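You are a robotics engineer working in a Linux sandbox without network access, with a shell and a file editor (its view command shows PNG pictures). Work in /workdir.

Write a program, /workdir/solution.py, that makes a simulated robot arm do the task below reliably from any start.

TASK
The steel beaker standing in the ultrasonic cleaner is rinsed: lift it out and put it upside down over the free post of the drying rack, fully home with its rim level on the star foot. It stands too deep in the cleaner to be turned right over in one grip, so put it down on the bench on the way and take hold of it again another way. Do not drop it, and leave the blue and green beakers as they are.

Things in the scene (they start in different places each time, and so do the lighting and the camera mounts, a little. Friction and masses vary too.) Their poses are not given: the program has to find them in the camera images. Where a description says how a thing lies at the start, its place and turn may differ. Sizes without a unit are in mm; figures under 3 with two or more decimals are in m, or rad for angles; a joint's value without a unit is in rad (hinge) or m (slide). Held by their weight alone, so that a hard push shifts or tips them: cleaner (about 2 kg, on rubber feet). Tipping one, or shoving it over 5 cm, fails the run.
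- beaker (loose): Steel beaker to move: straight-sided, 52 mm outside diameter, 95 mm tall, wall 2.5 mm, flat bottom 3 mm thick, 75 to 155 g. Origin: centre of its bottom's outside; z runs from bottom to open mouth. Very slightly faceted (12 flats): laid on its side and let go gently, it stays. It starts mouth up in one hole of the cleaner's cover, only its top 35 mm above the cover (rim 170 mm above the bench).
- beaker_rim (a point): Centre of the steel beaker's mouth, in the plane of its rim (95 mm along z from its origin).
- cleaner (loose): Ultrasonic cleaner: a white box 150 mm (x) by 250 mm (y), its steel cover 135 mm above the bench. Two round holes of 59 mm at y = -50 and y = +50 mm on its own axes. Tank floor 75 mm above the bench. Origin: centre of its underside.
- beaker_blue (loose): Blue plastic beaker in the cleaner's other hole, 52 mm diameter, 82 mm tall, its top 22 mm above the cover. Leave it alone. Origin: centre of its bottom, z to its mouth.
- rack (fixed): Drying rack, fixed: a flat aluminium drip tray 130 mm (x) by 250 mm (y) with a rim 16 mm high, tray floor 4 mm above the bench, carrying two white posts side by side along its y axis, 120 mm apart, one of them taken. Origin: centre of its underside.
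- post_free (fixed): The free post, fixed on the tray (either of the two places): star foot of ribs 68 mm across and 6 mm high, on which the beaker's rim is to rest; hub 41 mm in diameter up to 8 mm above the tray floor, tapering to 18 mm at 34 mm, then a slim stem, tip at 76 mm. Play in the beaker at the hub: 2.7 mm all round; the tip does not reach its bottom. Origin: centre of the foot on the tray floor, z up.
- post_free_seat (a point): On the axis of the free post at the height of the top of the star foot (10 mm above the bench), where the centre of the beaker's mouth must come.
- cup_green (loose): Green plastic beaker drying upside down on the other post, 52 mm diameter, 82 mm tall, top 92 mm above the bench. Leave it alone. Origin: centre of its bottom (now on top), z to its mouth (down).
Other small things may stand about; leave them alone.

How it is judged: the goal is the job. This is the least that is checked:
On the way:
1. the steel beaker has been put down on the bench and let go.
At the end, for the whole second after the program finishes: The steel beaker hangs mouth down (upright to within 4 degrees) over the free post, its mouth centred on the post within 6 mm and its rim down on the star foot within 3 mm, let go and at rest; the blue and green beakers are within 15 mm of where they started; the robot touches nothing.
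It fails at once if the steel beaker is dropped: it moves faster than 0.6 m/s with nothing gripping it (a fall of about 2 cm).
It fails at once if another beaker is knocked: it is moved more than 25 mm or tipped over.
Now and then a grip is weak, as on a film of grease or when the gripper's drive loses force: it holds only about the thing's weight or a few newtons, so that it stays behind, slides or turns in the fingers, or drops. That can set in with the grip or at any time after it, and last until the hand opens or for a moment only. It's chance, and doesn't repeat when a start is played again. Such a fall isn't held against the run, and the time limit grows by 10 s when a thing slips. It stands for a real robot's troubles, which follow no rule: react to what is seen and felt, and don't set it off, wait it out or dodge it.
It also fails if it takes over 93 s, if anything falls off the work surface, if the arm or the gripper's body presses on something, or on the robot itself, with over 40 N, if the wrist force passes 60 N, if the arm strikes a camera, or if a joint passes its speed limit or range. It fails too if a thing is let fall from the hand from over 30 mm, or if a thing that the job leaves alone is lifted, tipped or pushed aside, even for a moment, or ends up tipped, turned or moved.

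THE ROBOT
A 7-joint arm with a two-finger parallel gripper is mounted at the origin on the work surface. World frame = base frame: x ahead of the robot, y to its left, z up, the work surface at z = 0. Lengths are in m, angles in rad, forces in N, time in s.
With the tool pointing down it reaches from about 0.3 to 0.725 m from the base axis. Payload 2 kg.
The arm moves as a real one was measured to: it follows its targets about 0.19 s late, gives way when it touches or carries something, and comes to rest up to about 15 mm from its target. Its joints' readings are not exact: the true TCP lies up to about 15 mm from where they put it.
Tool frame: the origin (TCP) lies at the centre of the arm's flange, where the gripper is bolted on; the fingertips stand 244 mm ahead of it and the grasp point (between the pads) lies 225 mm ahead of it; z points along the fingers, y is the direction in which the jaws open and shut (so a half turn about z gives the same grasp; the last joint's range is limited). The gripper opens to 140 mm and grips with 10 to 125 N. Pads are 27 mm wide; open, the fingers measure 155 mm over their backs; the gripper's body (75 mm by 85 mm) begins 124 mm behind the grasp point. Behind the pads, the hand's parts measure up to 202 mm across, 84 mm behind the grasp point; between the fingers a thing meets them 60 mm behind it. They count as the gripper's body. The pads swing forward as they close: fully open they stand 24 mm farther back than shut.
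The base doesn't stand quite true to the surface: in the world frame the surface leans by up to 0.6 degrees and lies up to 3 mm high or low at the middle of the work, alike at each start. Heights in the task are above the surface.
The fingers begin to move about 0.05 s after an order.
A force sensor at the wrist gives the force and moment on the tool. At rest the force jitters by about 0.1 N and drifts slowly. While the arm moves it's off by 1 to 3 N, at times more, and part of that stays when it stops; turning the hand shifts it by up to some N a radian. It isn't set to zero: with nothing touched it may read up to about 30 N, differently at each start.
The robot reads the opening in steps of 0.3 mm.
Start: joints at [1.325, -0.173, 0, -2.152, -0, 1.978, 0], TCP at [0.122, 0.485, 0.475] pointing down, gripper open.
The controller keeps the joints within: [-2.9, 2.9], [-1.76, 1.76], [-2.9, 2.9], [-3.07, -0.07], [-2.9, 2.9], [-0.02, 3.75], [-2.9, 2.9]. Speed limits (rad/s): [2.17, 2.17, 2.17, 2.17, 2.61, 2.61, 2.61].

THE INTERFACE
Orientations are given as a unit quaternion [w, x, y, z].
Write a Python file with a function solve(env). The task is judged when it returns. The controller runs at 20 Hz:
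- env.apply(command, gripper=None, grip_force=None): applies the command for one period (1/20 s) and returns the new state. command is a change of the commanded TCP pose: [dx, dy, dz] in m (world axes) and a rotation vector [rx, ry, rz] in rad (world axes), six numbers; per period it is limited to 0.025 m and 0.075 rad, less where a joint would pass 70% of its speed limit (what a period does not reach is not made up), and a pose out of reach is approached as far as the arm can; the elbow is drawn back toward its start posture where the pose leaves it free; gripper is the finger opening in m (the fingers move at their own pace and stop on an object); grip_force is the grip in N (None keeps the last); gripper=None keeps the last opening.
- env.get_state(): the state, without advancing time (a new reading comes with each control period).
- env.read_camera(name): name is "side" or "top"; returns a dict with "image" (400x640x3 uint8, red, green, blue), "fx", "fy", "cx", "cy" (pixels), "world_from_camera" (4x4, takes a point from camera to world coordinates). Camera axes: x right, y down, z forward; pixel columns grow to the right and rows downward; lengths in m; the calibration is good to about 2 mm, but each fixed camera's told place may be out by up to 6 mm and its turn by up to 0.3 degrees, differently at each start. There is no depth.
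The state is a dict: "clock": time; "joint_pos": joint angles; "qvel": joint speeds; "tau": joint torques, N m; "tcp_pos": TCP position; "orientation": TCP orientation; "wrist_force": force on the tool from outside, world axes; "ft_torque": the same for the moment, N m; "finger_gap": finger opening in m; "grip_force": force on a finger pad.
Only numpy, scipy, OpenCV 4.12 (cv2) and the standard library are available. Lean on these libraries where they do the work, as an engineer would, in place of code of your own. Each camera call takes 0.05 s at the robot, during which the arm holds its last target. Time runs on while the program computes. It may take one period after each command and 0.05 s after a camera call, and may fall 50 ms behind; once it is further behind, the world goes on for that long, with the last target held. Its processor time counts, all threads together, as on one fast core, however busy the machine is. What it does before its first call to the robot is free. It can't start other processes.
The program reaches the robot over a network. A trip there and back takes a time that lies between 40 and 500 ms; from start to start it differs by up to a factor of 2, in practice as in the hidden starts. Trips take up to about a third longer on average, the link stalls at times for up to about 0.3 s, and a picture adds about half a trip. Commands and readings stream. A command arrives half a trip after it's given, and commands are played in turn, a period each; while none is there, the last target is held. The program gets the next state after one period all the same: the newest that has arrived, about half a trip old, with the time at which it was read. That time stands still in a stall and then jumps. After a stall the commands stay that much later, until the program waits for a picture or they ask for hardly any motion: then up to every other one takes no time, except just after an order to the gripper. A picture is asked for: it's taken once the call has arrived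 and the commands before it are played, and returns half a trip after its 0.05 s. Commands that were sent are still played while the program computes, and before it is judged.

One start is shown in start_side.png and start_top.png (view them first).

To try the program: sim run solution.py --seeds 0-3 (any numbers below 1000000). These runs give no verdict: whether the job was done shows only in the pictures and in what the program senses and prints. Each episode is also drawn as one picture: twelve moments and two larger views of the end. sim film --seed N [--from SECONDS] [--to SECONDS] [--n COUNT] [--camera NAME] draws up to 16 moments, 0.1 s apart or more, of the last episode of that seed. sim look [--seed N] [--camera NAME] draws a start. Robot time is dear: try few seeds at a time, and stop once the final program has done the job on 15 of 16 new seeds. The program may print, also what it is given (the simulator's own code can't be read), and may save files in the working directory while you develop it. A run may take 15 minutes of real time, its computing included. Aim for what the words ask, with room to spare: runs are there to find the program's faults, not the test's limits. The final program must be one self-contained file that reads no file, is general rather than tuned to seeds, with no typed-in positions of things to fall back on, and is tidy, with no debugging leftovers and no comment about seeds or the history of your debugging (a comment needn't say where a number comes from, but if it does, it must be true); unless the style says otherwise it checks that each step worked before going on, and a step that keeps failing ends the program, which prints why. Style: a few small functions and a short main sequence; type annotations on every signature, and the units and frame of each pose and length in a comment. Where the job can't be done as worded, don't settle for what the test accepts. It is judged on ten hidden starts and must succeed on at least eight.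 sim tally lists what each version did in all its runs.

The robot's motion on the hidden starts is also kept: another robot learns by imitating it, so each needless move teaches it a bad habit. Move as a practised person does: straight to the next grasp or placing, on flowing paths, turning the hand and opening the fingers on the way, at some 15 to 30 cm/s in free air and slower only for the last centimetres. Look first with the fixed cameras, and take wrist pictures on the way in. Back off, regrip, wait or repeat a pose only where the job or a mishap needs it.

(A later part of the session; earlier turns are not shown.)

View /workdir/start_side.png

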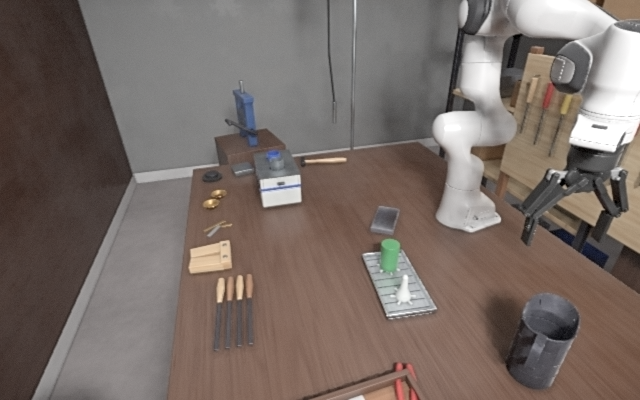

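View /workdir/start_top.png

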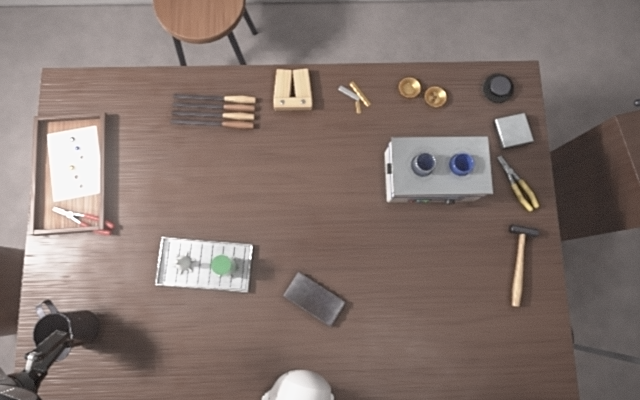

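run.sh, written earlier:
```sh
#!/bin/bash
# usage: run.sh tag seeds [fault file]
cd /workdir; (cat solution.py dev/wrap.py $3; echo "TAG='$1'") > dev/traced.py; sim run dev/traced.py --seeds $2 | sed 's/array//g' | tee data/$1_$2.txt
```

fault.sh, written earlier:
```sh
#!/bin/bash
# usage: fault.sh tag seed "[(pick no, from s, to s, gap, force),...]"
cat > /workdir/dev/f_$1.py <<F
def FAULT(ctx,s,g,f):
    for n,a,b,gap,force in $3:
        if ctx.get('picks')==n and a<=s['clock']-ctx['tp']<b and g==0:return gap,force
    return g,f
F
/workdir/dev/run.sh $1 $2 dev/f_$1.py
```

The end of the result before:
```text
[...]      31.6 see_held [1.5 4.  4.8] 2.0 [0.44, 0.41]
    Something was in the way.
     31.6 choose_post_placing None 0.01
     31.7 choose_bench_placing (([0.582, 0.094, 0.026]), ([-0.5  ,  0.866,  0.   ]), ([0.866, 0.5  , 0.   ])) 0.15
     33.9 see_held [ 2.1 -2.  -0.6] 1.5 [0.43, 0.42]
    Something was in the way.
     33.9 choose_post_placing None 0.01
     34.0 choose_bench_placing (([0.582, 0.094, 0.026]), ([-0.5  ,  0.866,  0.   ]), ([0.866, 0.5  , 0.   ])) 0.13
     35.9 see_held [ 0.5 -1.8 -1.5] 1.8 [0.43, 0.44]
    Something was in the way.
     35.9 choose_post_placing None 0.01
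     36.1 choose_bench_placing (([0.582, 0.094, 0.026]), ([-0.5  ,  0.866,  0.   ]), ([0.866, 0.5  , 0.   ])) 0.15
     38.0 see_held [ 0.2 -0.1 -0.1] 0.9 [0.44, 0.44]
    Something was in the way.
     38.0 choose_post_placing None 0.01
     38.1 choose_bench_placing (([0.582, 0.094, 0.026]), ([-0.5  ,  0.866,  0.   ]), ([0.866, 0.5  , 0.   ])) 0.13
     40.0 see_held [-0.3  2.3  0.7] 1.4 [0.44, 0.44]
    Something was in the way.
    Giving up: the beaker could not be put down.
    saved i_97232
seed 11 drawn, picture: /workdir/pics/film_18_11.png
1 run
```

```bash
cd /workdir; cat > dev/t7.py <<'E'
import sys;sys.path.insert(0,'.')
from solution import *;from viz import *;from plot import plot;import pickle,re
names=[];R=[];o=[]
for a in sys.argv[1:]:names+=re.findall(r'saved (\S+)',open(a).read())
for name in names:
    r=pickle.load(open(f'data/{name}.pkl','rb'));sh=r['shots'];L=[l[3] for l in r['log']]
    i=next(i for i,s in enumerate(L) if s['clock']>sh[-3][2]['clock']);S=lambda k:np.array([s[k] for s in L[i:i+50]])
    G=S('tcp_pos')+Rotation.from_quat(S('orientation'),scalar_first=True).apply([0,0,.225]);j=np.argmax(S('finger_gap')>.053)-1
    R.append(np.c_[((G-G[j])*1e3).clip(-8,20),S('wrist_force')-S('wrist_force')[0],S('ft_torque')-S('ft_torque')[0],S('finger_gap')][20:])
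    for n,d,s in sh[-2:]:o.append(crop(View(d,r['shift']*(n=='side')),r['seat']+[0,0,.045],[],(46,60),5,name))
R=np.vstack(R);plot(np.arange(len(R))/30,[('G',R[:,:3]),('F',R[:,3:6]),('M',R[:,6:9]),('gap',R[:,9])],'looks/p.png',W=1800,H=200);sheet(o,8,'looks/z.png')
E
python dev/t7.py data/b_1-5.txt data/c_6.txt data/d_7.txt data/e_8.txt data/g_9.txt data/h_10.txt
python - <<'E'
import sys;sys.path[:0]=['.','dev']
from solution import *;from viz import *;import pickle
o=[]
for name in('g_606','i_97232'):
    r=pickle.load(open(f'data/{name}.pkl','rb'));c=0
    for kind,n,k,p,a,g,q in r['ev']:
        if kind=='f' or any(e[1]==n and e[-1]>q for e in r['ev']) or not(18<r['shots'][n-1][2]['clock']<32.5) or q<.1:continue
        for cam,d,st in r['shots'][n-k:n]:o.append(crop(View(d,r['shift']*(cam=='side')),p,[],(56,56),4,f"{st['clock']:.1f}"))
sheet(o,8,'looks/z2.png')
E
```

View /workdir/looks/p.png

View /workdir/looks/z.png

View /workdir/looks/z2.png

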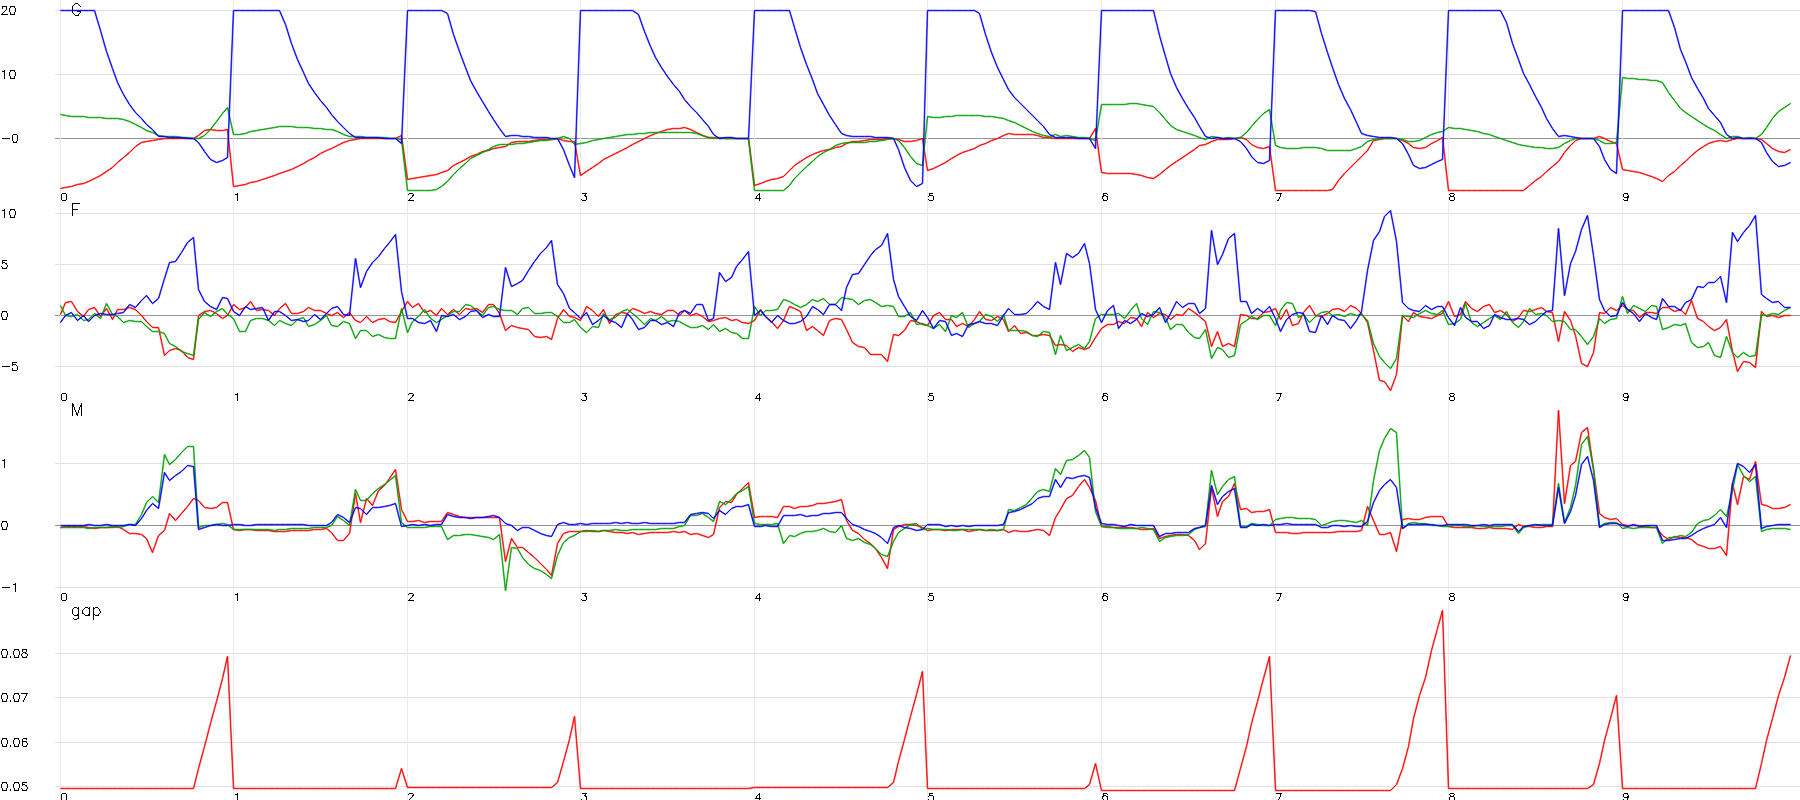

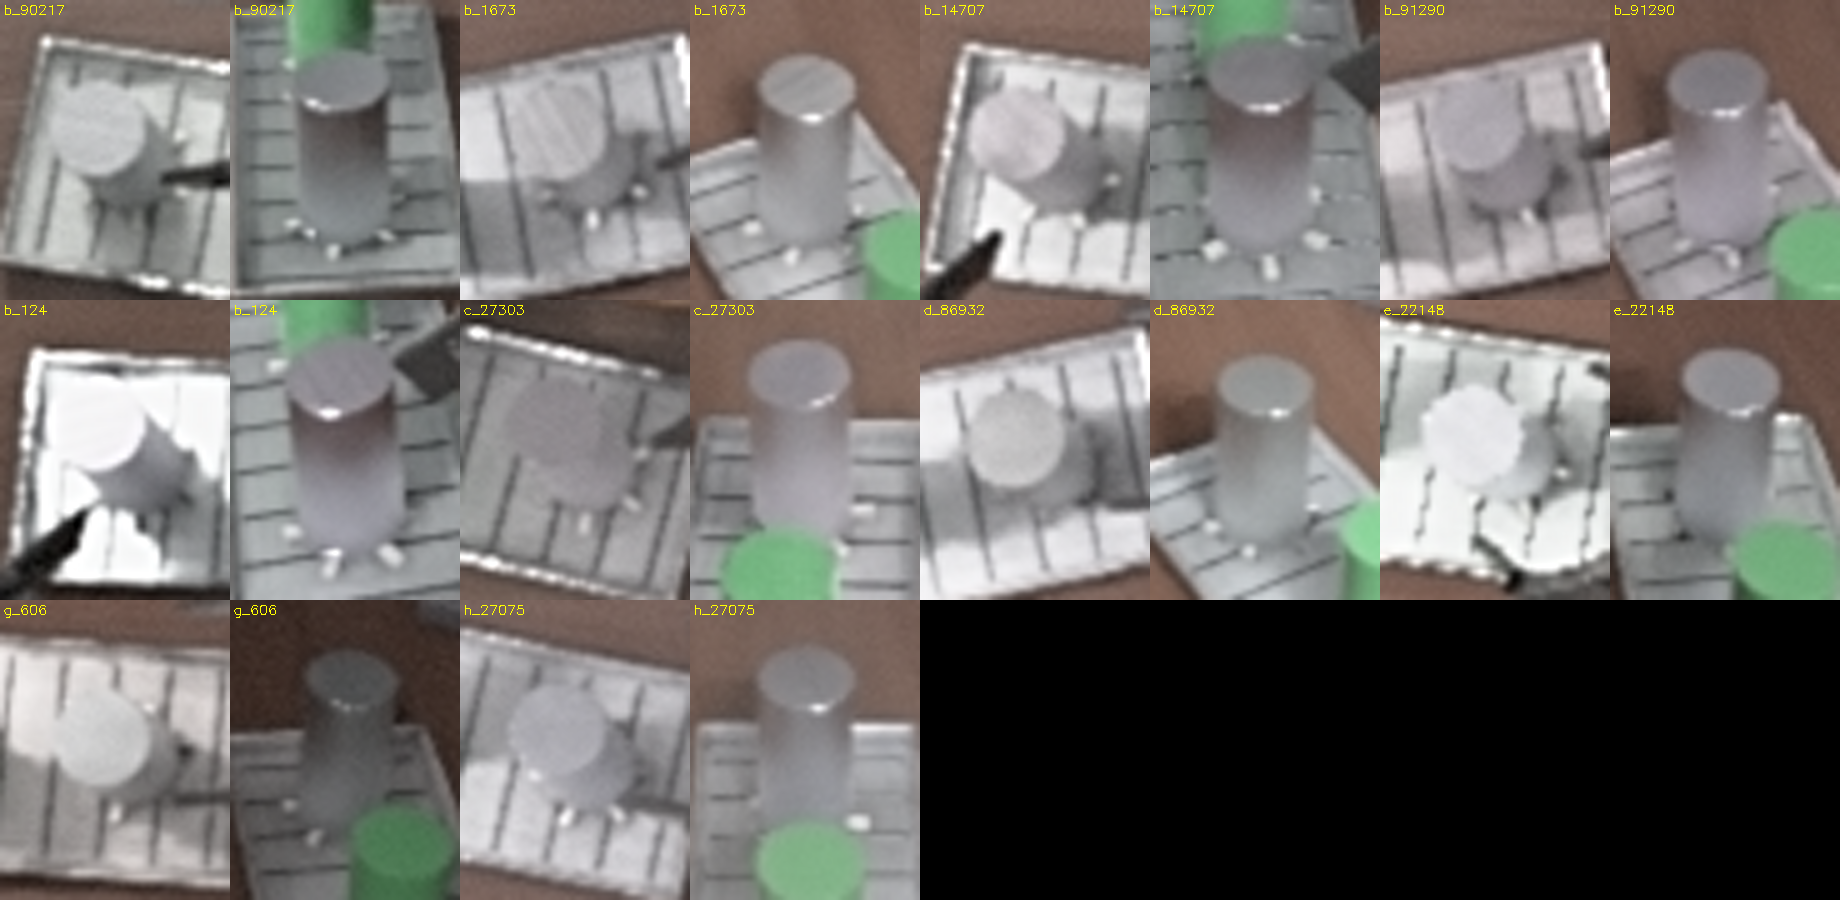

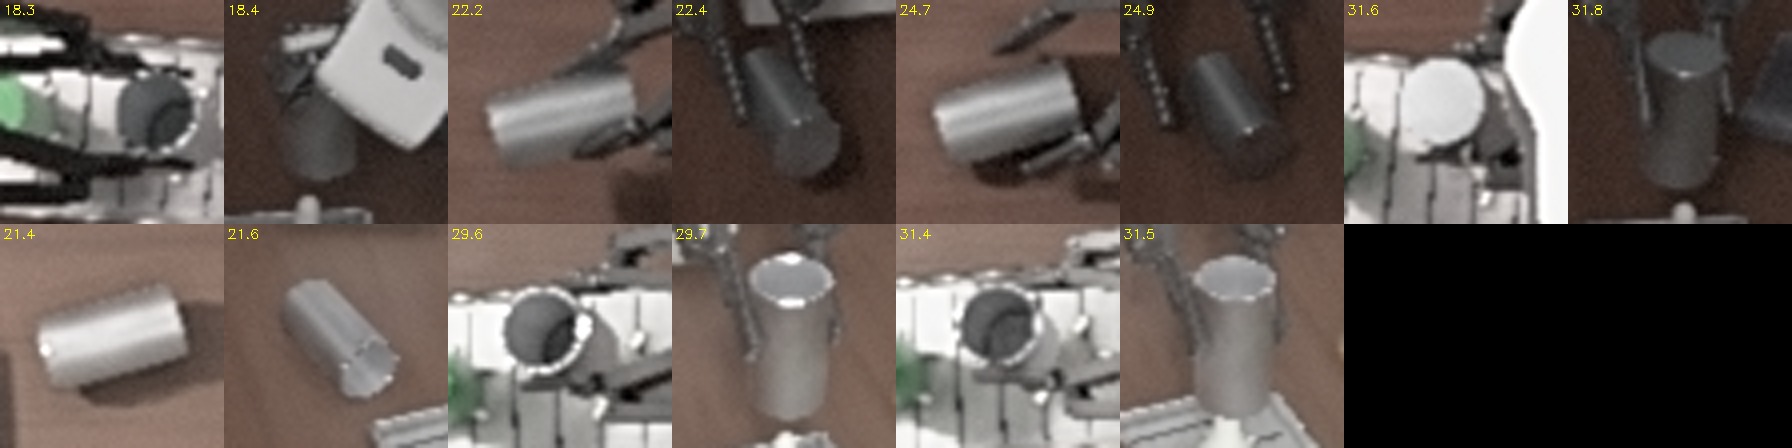

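```bash
cd /workdir; PYTHONPATH=dev python - <<'E'
from ed import Ed
with Ed() as e:
    e.rep("        self.tare += self.load\n","")
    e.rep("counted from the last look","counted from the start")
    e.rep('''            if np.linalg.norm(self.load[:3]) > BUMP_FORCE:
''','''            force, ahead = self.load[:3], path.pos[min(i + LAG, len(path.pos) - 1)] - path.pos[i]
            if np.linalg.norm(force) > BUMP_FORCE and (i > 2 * LAG or force @ ahead < 0):
''')
    e.span("        moments = deque(","                return True",'''        loads = deque([self.load], 2 * LAG)
        for i in range(len(path.pos)):
            self.step(path[i])
            loads.append(self.load)
            change = loads[-1] - loads[0]
            if change[2] > TOUCH_FORCE or np.linalg.norm(change[3:]) > TOUCH_MOMENT or self.load[2] > BUMP_FORCE:
''')
    e.rep("7.0, 0.35     # N upward; N m of quick change at the wrist","6.0, 0.35     # quick changes at the wrist: N upward, N m")
    e.rep("        give, pressed = np.zeros(3), 0\n","        unloaded, give, pressed = self.load, np.zeros(3), 0\n")
    e.rep("            force = self.load[:3]\n","            force = (self.load - unloaded)[:3]\n")
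    e.rep("axis=1) + turn\n","axis=1) + turn + np.abs(postures[:, 2])\n")
    e.span("    beaker, quality = fit_resting(views, scene, guess.centre","\n\ndef search",'''    if scene.is_home(guess):
        beaker, quality = fit_beaker(views, guess, guess.centre, UP, [0.015, 0.015, 0.015, 0.1], 500)
        return beaker if quality > SEEN else None
    beaker, quality = fit_resting(views, scene, guess.centre, last_axis)
    near = np.linalg.norm((beaker.centre - guess.centre)[:2]) < 0.04
    return beaker if near and quality > CLEARLY_SEEN else None
''')
    e.rep("    top, fits = views[0], []\n","    top, fits = views[0], [fit_resting(views, scene, scene.seat, last_axis)]\n")
    e.rep("Look for the beaker wherever","Look for the beaker at the post and wherever")
    e.rep(".max() < 0.007",".max() < 0.008")
    e.rep("propped[1] > quality + 0.03 and","propped[1] > quality + 0.06 and")
E
python dev/t2b.py > data/plan.txt; python - <<'E'
import re,numpy as np
L=open('/workdir/data/plan.txt').read().splitlines()
A=np.array([[list(map(float,m)) for m in re.findall(r'y *(\S+) c *(\S+) g *(\S+) v *(\S+) m(\S+)\]',l)] for l in L]);print(A.shape);print(A.min(0));print(A.max(0))
for l,a in zip(L,A):
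    if a[:,2].min()<24 or a[:,3].min()<8:print(l)
E
python - <<'E'
import sys;sys.path[:0]=['.','dev']
from solution import *;import solution as S;import pickle,glob
np.set_printoptions(precision=1,suppress=True,linewidth=200)
for name in 'b_90217 b_1673 b_14707 b_91290 b_124 c_27303 d_86932 e_22148 g_606 h_27075'.split():
    r=pickle.load(open(f'data/{name}.pkl','rb'));sh=r['shots'];top,side=View(sh[0][1]),View(sh[1][1])
    green,al=find_pair(top,colour_spot(top,1,GREEN_Z),rack_outline,'');seat=at_height(green+al*.12,SEAT_Z);cup=cylinder(Beaker(at_height(green[None],.051),UP[None]),side.eye,.082);rk=rack_outline(green[None],al[None])[:4]
    ac=null_space((side.eye-green)[None]).T;out=[]
    for m in(cup[:3],cup,cup+rk):
        sft=best_fit(lambda p:side.match([l-(p@ac)[:,None] for l in m]),[.03]*2,500)[0]@ac
        vs=[View(sh[-2][1]),View(sh[-1][1],sft)];vs[0].ignore_unchanged(top);vs[1].ignore_unchanged(side);g=Beaker(seat+UP*.0475,-UP)
        out.append((fit_beaker(vs,g,g.centre,UP,[.015]*3+[.1],500)[0].centre-g.centre)*1e3)
    print(name,*out)
E
```

```text
(94, 4, 5)
[[ -75.      7.2    35.     15.      0.61]
 [ -60.      2.7    28.     -6.      0.27]
 [ -60.      2.9    27.     18.      0.55]
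 [-150.      6.2    25.      6.      0.35]]
[[15.    8.7  50.   60.    1.29]
 [30.    5.5  78.   75.    0.71]
 [30.    5.   96.   84.    1.19]
 [15.    9.1  56.   82.    1.07]]
55 0.14 0.13 [y -15 c 7.4 g 50 v 57 m1.09] [y  30 c 4.1 g 50 v -6 m0.33] [y  30 c 2.9 g 79 v 84 m1.01] [y   0 c 8.6 g 26 v 23 m0.61]
68 0.14 0.12 [y  15 c 8.4 g 39 v 30 m1.00] [y  15 c 3.6 g 32 v 46 m0.71] [y  15 c 2.9 g 46 v 80 m0.81] [y   0 c 8.6 g 25 v  6 m0.54]
77 0.16 0.14 [y -15 c 7.7 g 42 v 42 m0.91] [y  30 c 4.2 g 48 v -6 m0.27] [y  30 c 3.1 g 52 v 84 m0.89] [y  15 c 7.1 g 54 v 30 m0.49]
b_90217 [ 0.7  0.1 -0.1] [ 0.9  0.1 -0. ] [ 1.7 -0.  -0.2]
b_1673 [2.3 2.2 0.8] [1.8 1.8 3. ] [ 2.7  2.6 -1.8]
b_14707 [ 0.9 -0.1 -6.7] [ 1.  -0.  -6.9] [ 2.2  0.6 -4.7]
b_91290 [3.2 1.  0.2] [ 3.2  1.2 -0.8] [2.7 0.5 2.7]
b_124 [ 1.1 -2.4  0.3] [ 0.9 -0.7  0.2] [ 0.2 -2.2  2. ]
c_27303 [2.6 1.7 3.3] [0.6 0.2 3. ] [2.3 1.1 5.1]
d_86932 [ 2.4  1.9 -2.2] [ 2.3  1.9 -2.7] [ 2.3  1.9 -2.7]
e_22148 [3.1 2.8 6.8] [1.9 2.9 5.4] [2.3 3.9 0.6]
g_606 [2.6 2.2 7.6] [2.7 2.4 6.5] [3.3 2.6 4.8]
h_27075 [1.5 1.3 2. ] [2.2 0.4 2.2] [2.  1.4 0.9]
```

```bash
cd /workdir; PYTHONPATH=dev python - <<'E'
from ed import Ed
with Ed() as e:
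    e.span("def side_shift(","    return shift @ across",'''def side_shift(side: View, green: Array, tray: list[Array]) -> Array:
    """Shift (m) of the side camera that fits it to the green beaker's top (m) and the tray's outline."""
    cup = Beaker(at_height(green[None], (SEAT_Z + GREEN_Z) / 2), UP[None])
    marks = tray + cylinder(cup, side.eye, GREEN_Z - SEAT_Z)
    across = null_space((side.eye - green)[None]).T
    shift, _ = best_fit(lambda p: side.match([line - (p @ across)[:, None] for line in marks]), [0.03] * 2, 500)
''')
    e.rep("side_shift(View(side_shot), green)","side_shift(View(side_shot), green, rack[:4])")
    e.rep("np.abs(beaker.centre - self.on_post.centre).max() < 0.008","all(np.abs(beaker.centre - self.on_post.centre) < (0.007, 0.007, 0.01))")
E
dev/fault.sh i 11 "[(2,1.75,2.05,.06,60)]"; grep -q Traceback data/i_11.txt || for s in 68 77; do dev/run.sh j $s; done
```

```bash
cd /workdir; wc solution.py; sed -n '20,62p;235,560p' solution.py
```

```text
seed 11: ran (69.37 s, 2.17 s of it while the program computed)
  peaks (forces smoothed over 0.04 s; joint_speed as a share of its limit): {'wrist_N': 20.12, 'joint_speed': 0.58}
  printed:
      0.4 hole [ 0.391 -0.187  0.075] seat [0.41  0.216 0.01 ] side [-11.8   3.1   3.4] 0.68
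      4.1 fingers [-12.2  -0.1   0. ] 0.44
      5.3 touch_down True err [-3.4 -0.2  3. ] [0.3 0.5 0.7] off [-12.2  -0.1   0. ]
      5.9 held [20.8 -0.  27.9] [-0.709  0.    -0.706] gap 50.9 off [-12.   -0.5  -3. ] q [ 0.2 -0.1 -0.2 -2.4 -0.8  1.9 -0.8]
      6.0 choose_bench_placing (([0.582, 0.094, 0.026]), ([-0., -1., -0.]), ([1., 0., 0.])) 0.13
      9.2 see_held [-0.4 10.6  1.1] 1.7 [0.52, 0.53]
     10.9 touch_down True err [ 0.4  1.4 -2.3] [ 0.4 -0.  -0. ] off [-12.3  -0.5  -3. ]
     11.7 see_resting (([0.589, 0.098, 0.025]), ([ 0.017, -1.   , -0.   ])) [0.58, 0.3, 0.61]
     14.3 fingers [-6.8  2.5  0. ] 0.46
     15.7 touch_down True err [-0.4 -3.3 -1.9] [-1.4  0.3  0. ] off [-19.2   2.   -3. ]
     16.3 held [-8.5 -0.  11.1] [-0.695  0.     0.719] gap 49.3 off [-19.6   1.8  -1. ] q [ 0.7  0.8 -0.2 -1.5 -0.6  1.9 -0.8]
     16.3 choose_post_placing (([0.41 , 0.216, 0.058]), ([-0., -0., -1.]), ([1., 0., 0.])) 0.02
    Trying again: the beaker is not in the fingers.
     19.1 see_resting None [0.03, 0.03, 0.03]
     22.0 search (([0.633, 0.279, 0.025]), ([-0.666, -0.746, -0.   ])) [0.07, 0.03, 0.08, 0.65, 0.25, 0.66, 0.32, 0.23, 0.44, 0.39, 0.21, 0.63, 0.42, 0.2, 0.63, 0.27, 0.22, 0.33]
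     24.9 fingers [0. 0. 0.] 0.12
     26.6 touch_down True err [ 0.6  1.  -1.4] [ 0.1  0.2 -0.2] off [-19.6   1.8  -1. ]
     27.2 held [-12.3  -0.    0.4] [-1.     0.    -0.027] gap 49.3 off [-20.    1.4   0.3] q [ 0.4  0.7 -0.  -1.5  0.   2.2 -0.5]
     27.2 choose_post_placing None 0.01
     27.3 choose_bench_placing (([0.508, 0.041, 0.026]), ([-0.707, -0.707,  0.   ]), ([ 0.707, -0.707,  0.   ])) 0.14
     29.5 see_held [ 6.9 -0.7 -2.8] 1.8 [0.23, 0.24]
     31.1 touch_down True err [-3.6  1.2 -0.9] [0.4 0.1 0.1] off [-16.3  -2.4   0.3]
     31.9 see_resting None [0.2, 0.11, 0.21]
     36.2 search (([0.505, 0.045, 0.028]), ([-0.695, -0.719, -0.03 ])) [0.07, 0.04, 0.08, 0.63, 0.22, 0.64, 0.44, 0.21, 0.62, 0.37, 0.18, 0.61, 0.25, 0.21, 0.4, 0.46, 0.16, 0.63]
     39.3 fingers [-1.1  4.   0. ] 0.52
     40.8 touch_down True err [-1.3 -1.8  0.9] [-0.5  0.7  0.5] off [-17.4   1.6   0.3]
     41.4 held [-15.6  -0.   13.1] [-0.692 -0.     0.722] gap 50.9 off [-17.2   1.6  -0.6] q [ 0.4  0.9 -0.2 -1.2 -0.2  1.5 -0.5]
     41.4 choose_post_placing (([0.41 , 0.216, 0.058]), ([-0., -0., -1.]), ([1., 0., 0.])) 0.01
     44.6 see_held [ 4.4  4.9 -0.5] 1.2 [0.46, 0.45]
     45.7 slide_home None err [-1.8  7.4 68.8] [2.5 0.2 0.4] off [-12.8   1.7  -0.6]
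    The beaker was stopped 69 mm short.
     45.7 choose_post_placing None 0.01
     45.8 choose_bench_placing (([0.582, 0.094, 0.026]), ([-0.5  ,  0.866,  0.   ]), ([0.866, 0.5  , 0.   ])) 0.12
     48.8 see_held [ -3.2 -10.4  -0.6] 3.5 [0.5, 0.53]
     50.6 touch_down True err [ 2.7 -0.4 -3.9] [-0.4 -0.3  0.3] off [-19.7  -2.4  -0.5]
     51.4 see_resting (([0.588, 0.096, 0.025]), ([-0.463,  0.887, -0.   ])) [0.46, 0.18, 0.48]
     53.9 fingers [-4.2 33.1  0. ] 0.32
     55.6 touch_down True err [-2.  -1.2 -7. ] [0.5 0.5 0.3] off [-23.9  30.6  -0.5]
     56.2 held [ 9.6 -0.  11.9] [0.704 0.    0.71 ] gap 48.7 off [-25.5  30.    6.5] q [-0.4  1.   0.2 -1.2  0.4  1.6 -2.4]
     56.2 choose_post_placing (([0.41 , 0.216, 0.058]), ([-0., -0., -1.]), ([0.966, 0.259, 0.   ])) 0.01
     59.3 see_held [  6.5  -7.6 -25.7] 25.2 [0.27, 0.39]
    The beaker has turned in the fingers.
     59.3 choose_post_placing (([0.41 , 0.216, 0.058]), ([-0., -0., -1.]), ([1., 0., 0.])) 0.01
     60.9 see_held [10.5 -5.1  9.2] 31.0 [0.31, 0.36]
    The beaker has turned in the fingers.
     60.9 choose_post_placing (([0.41 , 0.216, 0.058]), ([-0., -0., -1.]), ([0.966, 0.259, 0.   ])) 0.01
     62.6 see_held [-12.1 -25.8 -17. ] 6.9 [0.37, 0.43]
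    The beaker has turned in the fingers.
     62.6 choose_post_placing (([0.41 , 0.216, 0.058]), ([-0., -0., -1.]), ([0.966, 0.259, 0.   ])) 0.01
     63.8 see_held [ 7.6  1.2 -2.5] 0.7 [0.37, 0.38]
     66.0 slide_home None err [ 2.4  1.9 -3.2] [ 0.4 -0.2 -0.2] off [-20.9  28.3   6.6]
     68.0 see_resting (([0.411, 0.217, 0.061]), ([ 0.,  0., -1.])) [0.2]
    The beaker hangs on the post.
    saved i_97232
seed 11 drawn, picture: /workdir/pics/film_19_11.png
1 run
seed 68: ran (25.79 s, 0.34 s of it while the program computed)
  peaks (forces smoothed over 0.04 s; joint_speed as a share of its limit): {'wrist_N': 15.89, 'joint_speed': 0.59}
  printed:
      0.4 hole [ 0.631 -0.28   0.075] seat [0.465 0.319 0.01 ] side [10.3 -6.4  3.8] 0.72
      4.6 fingers [0.4 6.  0. ] 0.3
      5.8 touch_down True err [ 1.  -2.   4.1] [-0.4  0.6  0.3] off [0.4 6.  0. ]
      6.4 held [26.3 -0.  23.3] [-0.713  0.    -0.701] gap 49.3 off [ 1.6  5.1 -4.1] q [ 0.1  0.3 -0.3 -2.  -1.   2.4 -1.2]
      6.5 choose_bench_placing (([0.636, 0.211, 0.026]), ([-0., -1., -0.]), ([1., 0., 0.])) 0.15
     10.0 see_held [-0.8  5.1  8. ] 0.7 [0.52, 0.53]
     11.8 touch_down True err [-1.  1. -2.] [ 0.2 -0.  -0.1] off [ 0.9  5.1 -4.1]
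     12.5 see_resting (([0.642, 0.212, 0.025]), ([ 0.028, -1.   , -0.   ])) [0.56, 0.31, 0.58]
     15.1 fingers [-3.6 -0.5  0. ] 0.37
     16.5 touch_down True err [-0.5 -2.7 -2.1] [-0.9  0.4  0.3] off [-2.7  4.6 -4.1]
     17.1 held [-10.3  -0.    9.6] [-0.698 -0.     0.716] gap 49.3 off [-3.3  4.1 -1.9] q [ 0.8  1.2 -0.3 -0.8 -0.4  1.5 -0.9]
     17.1 choose_post_placing (([0.465, 0.319, 0.058]), ([-0., -0., -1.]), ([1., 0., 0.])) 0.01
     20.0 see_held [6.4 3.3 6.5] 1.4 [0.43, 0.44]
     22.2 slide_home None err [-1.5 -0.  -0.7] [ 0.4 -0.2 -0.1] off [ 3.   4.1 -2. ]
     24.4 see_resting (([0.467, 0.321, 0.055]), ([ 0.,  0., -1.])) [0.3]
    The beaker hangs on the post.
    saved j_5704
seed 68 drawn, picture: /workdir/pics/film_20_68.png
1 run
seed 77: ran (25.24 s, 0.45 s of it while the program computed)
  peaks (forces smoothed over 0.04 s; joint_speed as a share of its limit): {'wrist_N': 8.28, 'joint_speed': 0.54}
  printed:
      0.4 hole [ 0.484 -0.302  0.075] seat [0.546 0.159 0.01 ] side [ 6.  -1.2 -0.5] 0.71
      4.5 fingers [-5.8  7.2  0. ] 0.39
      5.7 touch_down True err [-0.7 -1.2  5.1] [-0.1  0.8  0.4] off [-5.8  7.2  0. ]
      6.3 held [23.  -0.  26.8] [-0.713 -0.    -0.701] gap 50.2 off [-5.   6.  -5.1] q [ 0.1  0.2 -0.3 -2.1 -0.9  2.1 -1. ]
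      6.4 choose_bench_placing (([0.67 , 0.   , 0.026]), ([ 0.259, -0.966, -0.   ]), ([0.966, 0.259, 0.   ])) 0.16
      9.7 see_held [ 3.7 10.6  7.9] 0.8 [0.53, 0.54]
     11.4 touch_down True err [-0.2  0.1 -0.7] [-0.   0.2 -0.1] off [ 1.3  7.8 -4.9]
     12.1 see_resting (([ 0.666, -0.006,  0.025]), ([ 0.265, -0.964,  0.   ])) [0.48, 0.25, 0.51]
     14.7 fingers [-7.8  0.5  0. ] 0.3
     16.1 touch_down True err [-0.2 -2.9 -3.5] [-1.1  0.2 -0.4] off [-6.5  8.2 -4.9]
     16.7 held [-7.4 -0.   7.6] [-0.692  0.     0.722] gap 49.9 off [-7.5  8.1 -1.4] q [ 0.5  0.7 -0.3 -1.7 -0.8  2.2 -0.9]
     16.7 choose_post_placing (([0.546, 0.159, 0.058]), ([-0., -0., -1.]), ([1., 0., 0.])) 0.01
     19.5 see_held [ 8.5 -2.7  9.2] 1.4 [0.45, 0.46]
     21.9 slide_home None err [ 1.9 -1.  -5.2] [ 0.2 -0.3 -0.3] off [ 1.   8.1 -1.5]
     23.9 see_resting (([0.548, 0.162, 0.058]), ([ 0.,  0., -1.])) [0.34]
    The beaker hangs on the post.
    saved j_6887
seed 77 drawn, picture: /workdir/pics/film_21_77.png
1 run
```

```text
  940  6161 49475 solution.py
from scipy.ndimage import convolve1d, map_coordinates
from scipy.optimize import differential_evolution
from scipy.spatial.transform import Rotation, Slerp

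UP = np.array([0.0, 0.0, 1.0])
JAW_AXIS = np.array([0.0, 1.0, 0.0])      # hand frame
FINGER_AXIS = np.array([0.0, 0.0, 1.0])   # hand frame
POINT_DOWN = Rotation.from_rotvec(np.pi * JAW_AXIS)

# The things: sizes in m; *_Z are heights above the bench in m.
RADIUS, BORE, LENGTH = 0.026, 0.0235, 0.095
COVER_SIZE, COVER_Z, TANK_Z, HOLE_SPACING, BLUE_Z = (0.250, 0.150), 0.135, 0.075, 0.100, 0.157
HOLE_RADIUS = 0.0295
TRAY_SIZE, TRAY_Z, POST_SPACING = (0.250, 0.130), 0.016, 0.120
SEAT_Z, TIP_Z, GREEN_Z = 0.010, 0.080, 0.092
CLUTTER_Z = 0.05                          # assumed for anything else on the bench

# The arm: modified Denavit-Hartenberg rows (a in m, d in m, alpha in quarter turns); joints in rad.
LINKS = [(0, 0.333, 0), (0, 0, -1), (0, 0.316, 1), (0.0825, 0, 1), (-0.0825, 0.384, -1),
         (0, 0, 1), (0.088, 0.107, 1)]
JOINT_MIN = np.array([-2.9, -1.76, -2.9, -3.07, -2.9, -0.02, -2.9])
JOINT_MAX = np.array([2.9, 1.76, 2.9, -0.07, 2.9, 3.75, 2.9])
REST_POSTURE = np.array([1.325, -0.173, 0, -2.152, 0, 1.978, 0])
HAND_LENGTH = 0.225                       # m from the flange to the grasp point
PERIOD, LAG = 0.05, 5                     # s; periods by which the readings trail the commands
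TRIM_ERROR = np.repeat([0.008, 0.03], 3)  # m, rad: the most error that is put down to friction

LEAN = np.pi / 4                          # of the hand from the vertical when it grips
MAX_LEAN = np.radians(60)
OPEN_GAP, EMPTY_GAP = 0.09, 0.04          # m between the pads; under EMPTY_GAP nothing is held
GRIP_FORCE, BUMP_FORCE = 60.0, 18.0
TOUCH_FORCE, TOUCH_MOMENT = 6.0, 0.35     # quick changes at the wrist: N upward, N m
FAST, LIFTING = 0.28, 0.18                # m/s in free air, and leaving a thing's place
CAREFUL, SLOW = 0.10, 0.03                # m/s closing in, and feeling for contact
TURN_RATE, JOINT_RATE = 1.0, 1.3          # rad/s of the hand, and of any joint
YAWS = np.radians(np.arange(0, 360, 15))  # directions of the jaws to choose from
MAX_GRIPS, MAX_PLACINGS = 7, 6            # in all; with one grip

CAMERAS = ("top", "side")
EDGE_SLOPE = 0.05                         # change of tone a pixel that counts as half an edge
SEEN, CLEARLY_SEEN = 0.16, 0.33           # levels of View.match
MAP_CORNER, MAP_CELL, MAP_SHAPE = (-0.2, -0.9), 0.005, (360, 260)  # (x, y) in m; m; rows, columns

    for start, end, thickness, width in finger_links(gap):
        normal = unit(end - start)[::-1] * (1, -1) * thickness / 2
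        boxes.append([(x * width / 2, *(point + n * normal))
                      for point in (start, end) for n in (-1, 1) for x in (-1, 1)])
    return np.concatenate([boxes, np.array(boxes) * (1, -1, 1)])


def lowest_tip(rot: Rotation, gap: float) -> Array:
    """Vector (m) from the grasp point to midway between the fingertips' lower corners."""
    across = rot.apply([1.0, 0.0, 0.0])
    _, tip, _, width = finger_links(gap)[0]
    return tip[1] * rot.apply(FINGER_AXIS) - width / 2 * np.sign(across[..., 2:].round(1)) * across


# ---------------------------------------------------------------- seeing

def tones_of(image: Array) -> Array:
    """Log brightness and redness: exposure drops out, and steel differs from wood even in shadow."""
    mix = np.array([[1 / 3, 1 / 3, 1 / 3], [2.5, -1.25, -1.25]])
    return cv2.GaussianBlur(cv2.transform(cv2.log(image + 12), mix), None, 0.7)


class View:
    """One picture with its calibration. `shift` (m) corrects the camera's told place."""

    def __init__(self, shot: dict[str, Any], shift: Array | float = 0.0) -> None:
        self.image = shot["image"].astype(np.float32)
        self.focal, self.middle = np.array([[shot["fx"], shot["fy"]], [shot["cx"], shot["cy"]]])
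        self.axes, self.eye = shot["world_from_camera"][:3, :3], shot["world_from_camera"][:3, 3] + shift
        self.shift, self.tones = shift, tones_of(self.image)
        self.slopes = cv2.merge([cv2.Sobel(self.tones, -1, dx, 1 - dx, scale=1 / 8) for dx in (1, 0)])
        self.new_slopes = self.slopes.copy()

    def ignore_unchanged(self, earlier: "View") -> None:
        """Stop counting as new the edges that `earlier` has too."""
        now, change = (cv2.transform(np.abs(slopes), np.ones((1, 4)))
                       for slopes in (self.slopes, self.slopes - earlier.slopes))
        self.new_slopes = self.new_slopes * np.minimum(change / (now + 1e-6), 1)[..., None] ** 2

    def ignore(self, mask: Array) -> None:
        """Stop counting as new the edges in and around `mask`."""
        self.new_slopes[cv2.dilate(mask, np.ones((5, 5))) > 0] = 0

    def project(self, points: Array) -> Array:
        """Pixels (column, row) of world points (m)."""
        local = (points - self.eye) @ self.axes
        return local[..., :2] / local[..., 2:] * self.focal + self.middle

    def scale(self, points: Array) -> Array:
        """Pixels to the m at world points (m)."""
        return self.focal[0] / ((points - self.eye) @ self.axes[:, 2])

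    def locate(self, pixels: Array, z: float) -> Array:
        """World points (m) seen at the pixels, given their height `z` m."""
        rays = at_height((pixels - self.middle) / self.focal, 1.0) @ self.axes.T
        return self.eye + rays * (z - self.eye[2]) / rays[..., 2:]

    def finger_mask(self, hand: Pose, gap: float, zoom: int = 1) -> Array:
        """The pixels of the fingers, `gap` m apart, in a picture enlarged `zoom` times."""
        mask = np.zeros(np.multiply(self.image.shape[:2], zoom), np.uint8)
        for box in finger_boxes(gap):
            corners = zoom * self.project(hand.pos + hand.rot.apply(box))
            cv2.fillConvexPoly(mask, cv2.convexHull(corners.round().astype(np.int32)), 1)
        return mask

    def arm_mask(self, joints: Array) -> Array:
        """The pixels of the arm and the hand's body in the posture `joints` (rad)."""
        mask = np.zeros(self.image.shape[:2], np.uint8)
        centres, radii = arm_spheres(joints[None])
        for pixel, size in zip(self.project(centres[0]), radii * self.scale(centres[0])):
            cv2.circle(mask, pixel.round().astype(int), int(size), 1, -1)
        return mask

    def match(self, outline: list[Array], only_new: bool = True, full: Array | None = None) -> Array:
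        """For each pose, the outline's length on edges as a share of its whole, or of `full` pixels."""
        lines = [self.project(line).astype(np.float32) for line in outline]
        middles = np.hstack([(line[:, 1:] + line[:, :-1]) / 2 for line in lines])
        runs = np.hstack([np.diff(line, axis=1) for line in lines])
        lengths = np.hypot(runs[..., 0], runs[..., 1]) + 1e-6
        du, dv = runs[..., 0] / lengths, runs[..., 1] / lengths
        slopes = self.new_slopes if only_new else self.slopes
        light_u, red_u, light_v, red_v = cv2.split(cv2.remap(slopes, middles, None, cv2.INTER_LINEAR))
        across = np.hypot(light_u * dv - light_v * du, red_u * dv - red_v * du)
        along = np.hypot(light_u * du + light_v * dv, red_u * du + red_v * dv)
        edge = np.maximum(across - along, 0)
        on_edges = np.sum(lengths * edge / (edge + EDGE_SLOPE), axis=1)
        return on_edges / (lengths.sum(axis=1) if full is None else full)


def best_fit(score: Callable[[Array], Array], spread: list[float], tries: int) -> tuple[Array, float]:
    """The parameters within +-`spread` that score highest, and that score."""
    rng = np.random.default_rng(0)
    samples = rng.uniform(-1, 1, (tries, len(spread))) * spread
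    result = differential_evolution(
        lambda columns: -score(columns.T), [(-s, s) for s in spread], maxiter=25, tol=1e-3,
        init=samples[np.argsort(-score(samples))[:30]], mutation=(0.4, 0.8), recombination=0.9,
        vectorized=True, updating="deferred", polish=False, rng=rng)
    return result.x, -float(result.fun)


def colour_spot(top: View, channel: int, z: float) -> Array:
    """The point (m) at height `z` m where one colour channel most outweighs the other two."""
    others = np.maximum(top.image[..., channel - 1], top.image[..., channel - 2])
    excess = cv2.blur(top.image[..., channel] - others, (21, 21))
    return top.locate(np.array(cv2.minMaxLoc(excess)[3]), z)


def find_pair(top: View, rough: Array, outline: Callable[[Array, Array], list[Array]],
              name: str) -> tuple[Array, Array]:
    """Fit a thing with two places for beakers: the coloured one's place (m), the way to the other."""
    def score(p: Array) -> Array:
        return top.match(outline(rough + at_height(p, 0.0), heading(p[:, 2] + rough_yaw)))

    rough_yaw = 0.0
    rough_yaw = best_fit(score, [0.01, 0.01, 3.3], 2000)[0][2]
    best, quality = best_fit(score, [0.012, 0.012, 0.1], 300)
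    if quality < 0.3:
        raise Failure(f"the {name} is not to be seen")
    return rough + at_height(best, 0.0), heading(best[2] + rough_yaw)


def cleaner_outline(blue: Array, along: Array) -> list[Array]:
    """The cover and both mouths, from the blue beaker's rim (m) and the way to the steel one."""
    return (rectangle(at_height(blue + along * HOLE_SPACING / 2, COVER_Z), along, COVER_SIZE)
            + circle(blue, RADIUS) + circle(at_height(blue + along * HOLE_SPACING, TANK_Z + LENGTH), BORE))


def rack_outline(green: Array, along: Array) -> list[Array]:
    """The tray and the green beaker's top, from that top (m) and the way to the free post."""
    return (rectangle(at_height(green + along * POST_SPACING / 2, TRAY_Z), along, TRAY_SIZE)
            + circle(green, RADIUS))


def clutter_mask(top: View, known: Array) -> Array:
    """Pixels unlike the bench around them, apart from the `known` ones."""
    image = top.image.astype(np.uint8)
    image[known] = np.median(image[::4, ::4], axis=(0, 1))
    bench = cv2.medianBlur(image, 71).astype(np.float32)
    odd = cv2.blur(top.tones - tones_of(bench), (5, 5))
    return (np.hypot(odd[..., 0], odd[..., 1]) > 0.3) & ~known


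def map_obstacles(top: View, outlines: list[Array]) -> list[tuple[float, Array]]:
    """(height, map of the distance to it), in m, for each level outline and for the clutter."""
    known, layers = np.zeros(top.image.shape[:2], np.uint8), []
    for points in outlines:
        prism = top.project(np.vstack([points, at_height(points, 0.0)]))
        cv2.fillConvexPoly(known, cv2.convexHull(prism.astype(np.int32)), 1)
        cells = map_cells(points).round().astype(np.int32)
        layers.append((points[0, 2], cv2.fillPoly(np.ones(MAP_SHAPE, np.uint8), [cells], 0)))
    pixels = np.argwhere(clutter_mask(top, cv2.dilate(known, np.ones((15, 15))) > 0))[:, ::-1]
    cells = np.clip(map_cells(top.locate(pixels, 0.0)), 0, np.array(MAP_SHAPE[::-1]) - 1).astype(int)
    layers.append((CLUTTER_Z, np.ones(MAP_SHAPE, np.uint8)))
    layers[-1][1][cells[:, 1], cells[:, 0]] = 0
    return [(z, MAP_CELL * cv2.distanceTransform(free, cv2.DIST_L2, 5)) for z, free in layers]


def map_cells(points: Array) -> Array:
    """(column, row) of world points (m) in the obstacle maps."""
    return (points[..., :2] - MAP_CORNER) / MAP_CELL


@dataclass
class Scene:
    """What stays put during the job."""
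    start: dict[str, View]                  # the first pictures, by camera name
    hole: Array                             # tank floor under the steel beaker's hole, m
    seat: Array                             # where the beaker's mouth must come, m
    obstacles: list[tuple[float, Array]]    # as from map_obstacles: cleaner first, tray second

    @property
    def in_hole(self) -> Beaker:
        return Beaker(self.hole + UP * LENGTH / 2, UP)

    @property
    def on_post(self) -> Beaker:
        return Beaker(self.seat + UP * LENGTH / 2, -UP)

    def is_home(self, beaker: Beaker) -> bool:
        return beaker.stands and all(np.abs(beaker.centre - self.on_post.centre) < (0.007, 0.007, 0.01))

    def distances(self, points: Array) -> list[Array]:
        """Level distance (m) of the points from each obstacle."""
        cells = np.moveaxis(map_cells(points)[..., ::-1], -1, 0)
        return [map_coordinates(grid, cells, order=1, mode="nearest") for _, grid in self.obstacles]

    def clearance(self, points: Array) -> Array:
        """Distance (m) of the points from the nearest obstacle."""
        return np.min([np.hypot(level, np.maximum(points[..., 2] - z, 0))
                       for level, (z, _) in zip(self.distances(points), self.obstacles)], axis=0)

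    def floor(self, point: Array) -> float:
        """Height (m) of the surface under a point."""
        cleaner, tray = self.distances(point[None])[:2]
        return COVER_Z if cleaner[0] == 0 else SEAT_Z if tray[0] == 0 else 0.0


def side_shift(side: View, green: Array, tray: list[Array]) -> Array:
    """Shift (m) of the side camera that fits it to the green beaker's top (m) and the tray's outline."""
    cup = Beaker(at_height(green[None], (SEAT_Z + GREEN_Z) / 2), UP[None])
    marks = tray + cylinder(cup, side.eye, GREEN_Z - SEAT_Z)
    across = null_space((side.eye - green)[None]).T
    shift, _ = best_fit(lambda p: side.match([line - (p @ across)[:, None] for line in marks]), [0.03] * 2, 500)
    return shift @ across


def survey(env: Any) -> Scene:
    """Find the cleaner, the rack and the clutter, and bring the side camera in line at the rack."""
    top, side_shot = View(env.read_camera("top")), env.read_camera("side")
    blue, to_steel = find_pair(top, colour_spot(top, 2, BLUE_Z), cleaner_outline, "cleaner")
    green, to_post = find_pair(top, colour_spot(top, 1, GREEN_Z), rack_outline, "rack")
    cleaner, rack = cleaner_outline(blue[None], to_steel[None]), rack_outline(green[None], to_post[None])
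    seat = at_height(green + to_post * POST_SPACING, SEAT_Z)
    tops = [cleaner[:4], rack[:4], cleaner[4:5], rack[4:], circle(at_height(seat[None], TIP_Z), 0.012)]
    return Scene({"top": top, "side": View(side_shot, side_shift(View(side_shot), green, rack[:4]))},
                 at_height(blue + to_steel * HOLE_SPACING, TANK_Z), seat,
                 map_obstacles(top, [np.hstack(lines)[0] for lines in tops]))


def finger_shift(top: View, hand: Pose, gap: float) -> Array:
    """Level shift (m) from where the fingers are believed to be to where they are seen."""
    zoom = 4
    contours, _ = cv2.findContours(top.finger_mask(hand, gap, zoom), cv2.RETR_EXTERNAL, cv2.CHAIN_APPROX_NONE)
    outline = [top.locate(contour[::2 * zoom, 0] / zoom, hand.pos[2]) for contour in contours]
    shift, quality = best_fit(
        lambda p: top.match([line + at_height(p, 0.0)[:, None] for line in outline]), [0.035] * 2, 500)
    return at_height(shift, 0.0) if quality > SEEN else np.zeros(3)


def beaker_match(views: list[View], beakers: Beaker) -> Array:
    """Mean match of each pose, against one outline length so that foreshortening gains nothing."""
    full = 2 * LENGTH + 2 * np.pi * RADIUS
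    return np.mean([
        view.match(cylinder(beakers, view.eye), full=full * view.scale(beakers.centre)) for view in views], axis=0)


def fit_beaker(views: list[View], guess: Beaker, pivot: Array, hinge: Array, spread: list[float],
               tries: int) -> tuple[Beaker, float]:
    """The best pose, and its match, within `spread` (x, y, z in m; rad about `hinge` at `pivot`)."""
    def posed(p: Array) -> Beaker:
        turn = Rotation.from_rotvec(p[..., 3:] * hinge)
        return Beaker(pivot + turn.apply(guess.centre - pivot) + p[..., :3], turn.apply(guess.axis))

    best, quality = best_fit(
        lambda p: beaker_match(views, posed(p)) - 0.02 * np.sum((p / spread) ** 2, axis=1), spread, tries)
    return posed(best), quality


def see_held(views: list[View], hand: Pose, held: Beaker) -> Beaker:
    """The beaker in the fingers, in the world frame, allowing for its having slid or turned."""
    guess, jaws = held.in_world(hand), hand.rot.apply(JAW_AXIS)
    beaker, quality = fit_beaker(views, guess, hand.pos, jaws, [0.018, 0.018, 0.018, 0.08], 600)
    slipped, rival = fit_beaker(views, guess, hand.pos, jaws, [0.035, 0.035, 0.035, 1.8], 6000)
    if rival > quality + 0.04:
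        beaker, quality = slipped, rival
    return beaker if quality > SEEN else guess


def in_cleaner(top: View, scene: Scene) -> bool:
    """Whether the beaker's mouth shows over its hole, rather than the edge of the empty hole."""
    def match(z: float, radius: float) -> float:
        centre = at_height(scene.hole, z)
        return best_fit(lambda p: top.match(circle(centre + at_height(p, 0.0), radius), only_new=False),
                        [0.004] * 2, 50)[1]

    return match(TANK_Z + LENGTH, BORE) > max(match(COVER_Z, HOLE_RADIUS) - 0.06, CLEARLY_SEEN)


def fit_resting(views: list[View], scene: Scene, spot: Array, last_axis: Array) -> tuple[Beaker, float]:
    """The best lying or standing pose near `spot` (m), mouth toward `last_axis`, and its match."""
    fits = []
    for axis, height, tries in ((heading(0.0), RADIUS, 3000), (UP, LENGTH / 2, 500)):
        guess = Beaker(at_height(spot, scene.floor(spot) + height), axis)
        fits.append(fit_beaker(views, guess, guess.centre, UP, [0.05, 0.05, 0.01, 1.8], tries))
    lying, quality = fits[0]
    propped = fit_beaker(views, lying, lying.centre, np.cross(UP, lying.axis), [0.015, 0.015, 0.02, 0.6], 800)
    if propped[1] > quality + 0.06 and propped[0].centre[2] > scene.floor(spot) + RADIUS:
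        fits[0] = propped
    beaker, quality = max(fits, key=lambda fit: fit[1])
    return Beaker(beaker.centre, beaker.axis * np.copysign(1, beaker.axis @ last_axis)), quality


def see_resting(views: list[View], scene: Scene, guess: Beaker, last_axis: Array) -> Beaker | None:
    """The beaker's pose if it rests about where `guess` has it; `views` begins with the top view."""
    if np.allclose(guess.centre, scene.in_hole.centre):
        return guess if in_cleaner(views[0], scene) else None
    if scene.is_home(guess):
        beaker, quality = fit_beaker(views, guess, guess.centre, UP, [0.015, 0.015, 0.015, 0.1], 500)
        return beaker if quality > SEEN else None
    beaker, quality = fit_resting(views, scene, guess.centre, last_axis)
    near = np.linalg.norm((beaker.centre - guess.centre)[:2]) < 0.04
    return beaker if near and quality > CLEARLY_SEEN else None


def search(views: list[View], scene: Scene, last_axis: Array) -> Beaker:
    """Look for the beaker at the post and wherever the top picture has changed most since the start."""
    top, fits = views[0], [fit_resting(views, scene, scene.seat, last_axis)]
    for view in views:
        hole = view.project(circle(at_height(scene.hole[None], COVER_Z), HOLE_RADIUS)[0])
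        view.ignore(cv2.fillPoly(np.zeros(view.image.shape[:2], np.uint8), hole.round().astype(np.int32), 1))
    change = cv2.blur(np.clip(np.linalg.norm(top.new_slopes, axis=2) - 0.04, 0, 0.1), (35, 35))
    for _ in range(5):
        pixel = cv2.minMaxLoc(change)[3]
        cv2.circle(change, pixel, 25, 0, -1)
        high, low = (top.locate(np.array(pixel), z + RADIUS) for z in (COVER_Z, 0.0))
        fits.append(fit_resting(views, scene, high if scene.floor(high) == COVER_Z else low, last_axis))
    beaker, quality = max(fits, key=lambda fit: fit[1])
    if quality < SEEN:
        raise Failure("the beaker is nowhere to be seen")
    return beaker


# ---------------------------------------------------------------- planning

def hand_spheres(hands: Pose, held: Beaker | None = None) -> tuple[Array, Array]:
    """Centres (poses, spheres, 3) and radii, in m, of spheres over the hand and what it holds."""
    finger = np.array([(0, 0.048, -0.004, 0.014), (0, 0.05, -0.035, 0.016), (0, 0.063, -0.068, 0.022),
                       (0, 0.06, -0.11, 0.025), (0, 0.05, -0.15, 0.028)])
    body = [(0, 0, -0.1, 0.03), (0, 0, -0.16, 0.05), (0, 0, -0.25, 0.07), (0, 0, -0.33, 0.08)]
    table = np.vstack([finger, finger * (1, -1, 1, 1), body] + ([beaker_spheres(held)] if held else []))
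    return hands.pos[:, None] + table[:, :3] @ hands.rot.inv().as_matrix(), table[:, 3]


def beaker_spheres(beaker: Beaker) -> Array:
    """Rows (x, y, z, radius), in m, of spheres over a beaker, in the frame of its pose."""
    return np.array([(*(beaker.centre + s * beaker.axis), RADIUS) for s in (-0.03, 0.0, 0.03)])
```

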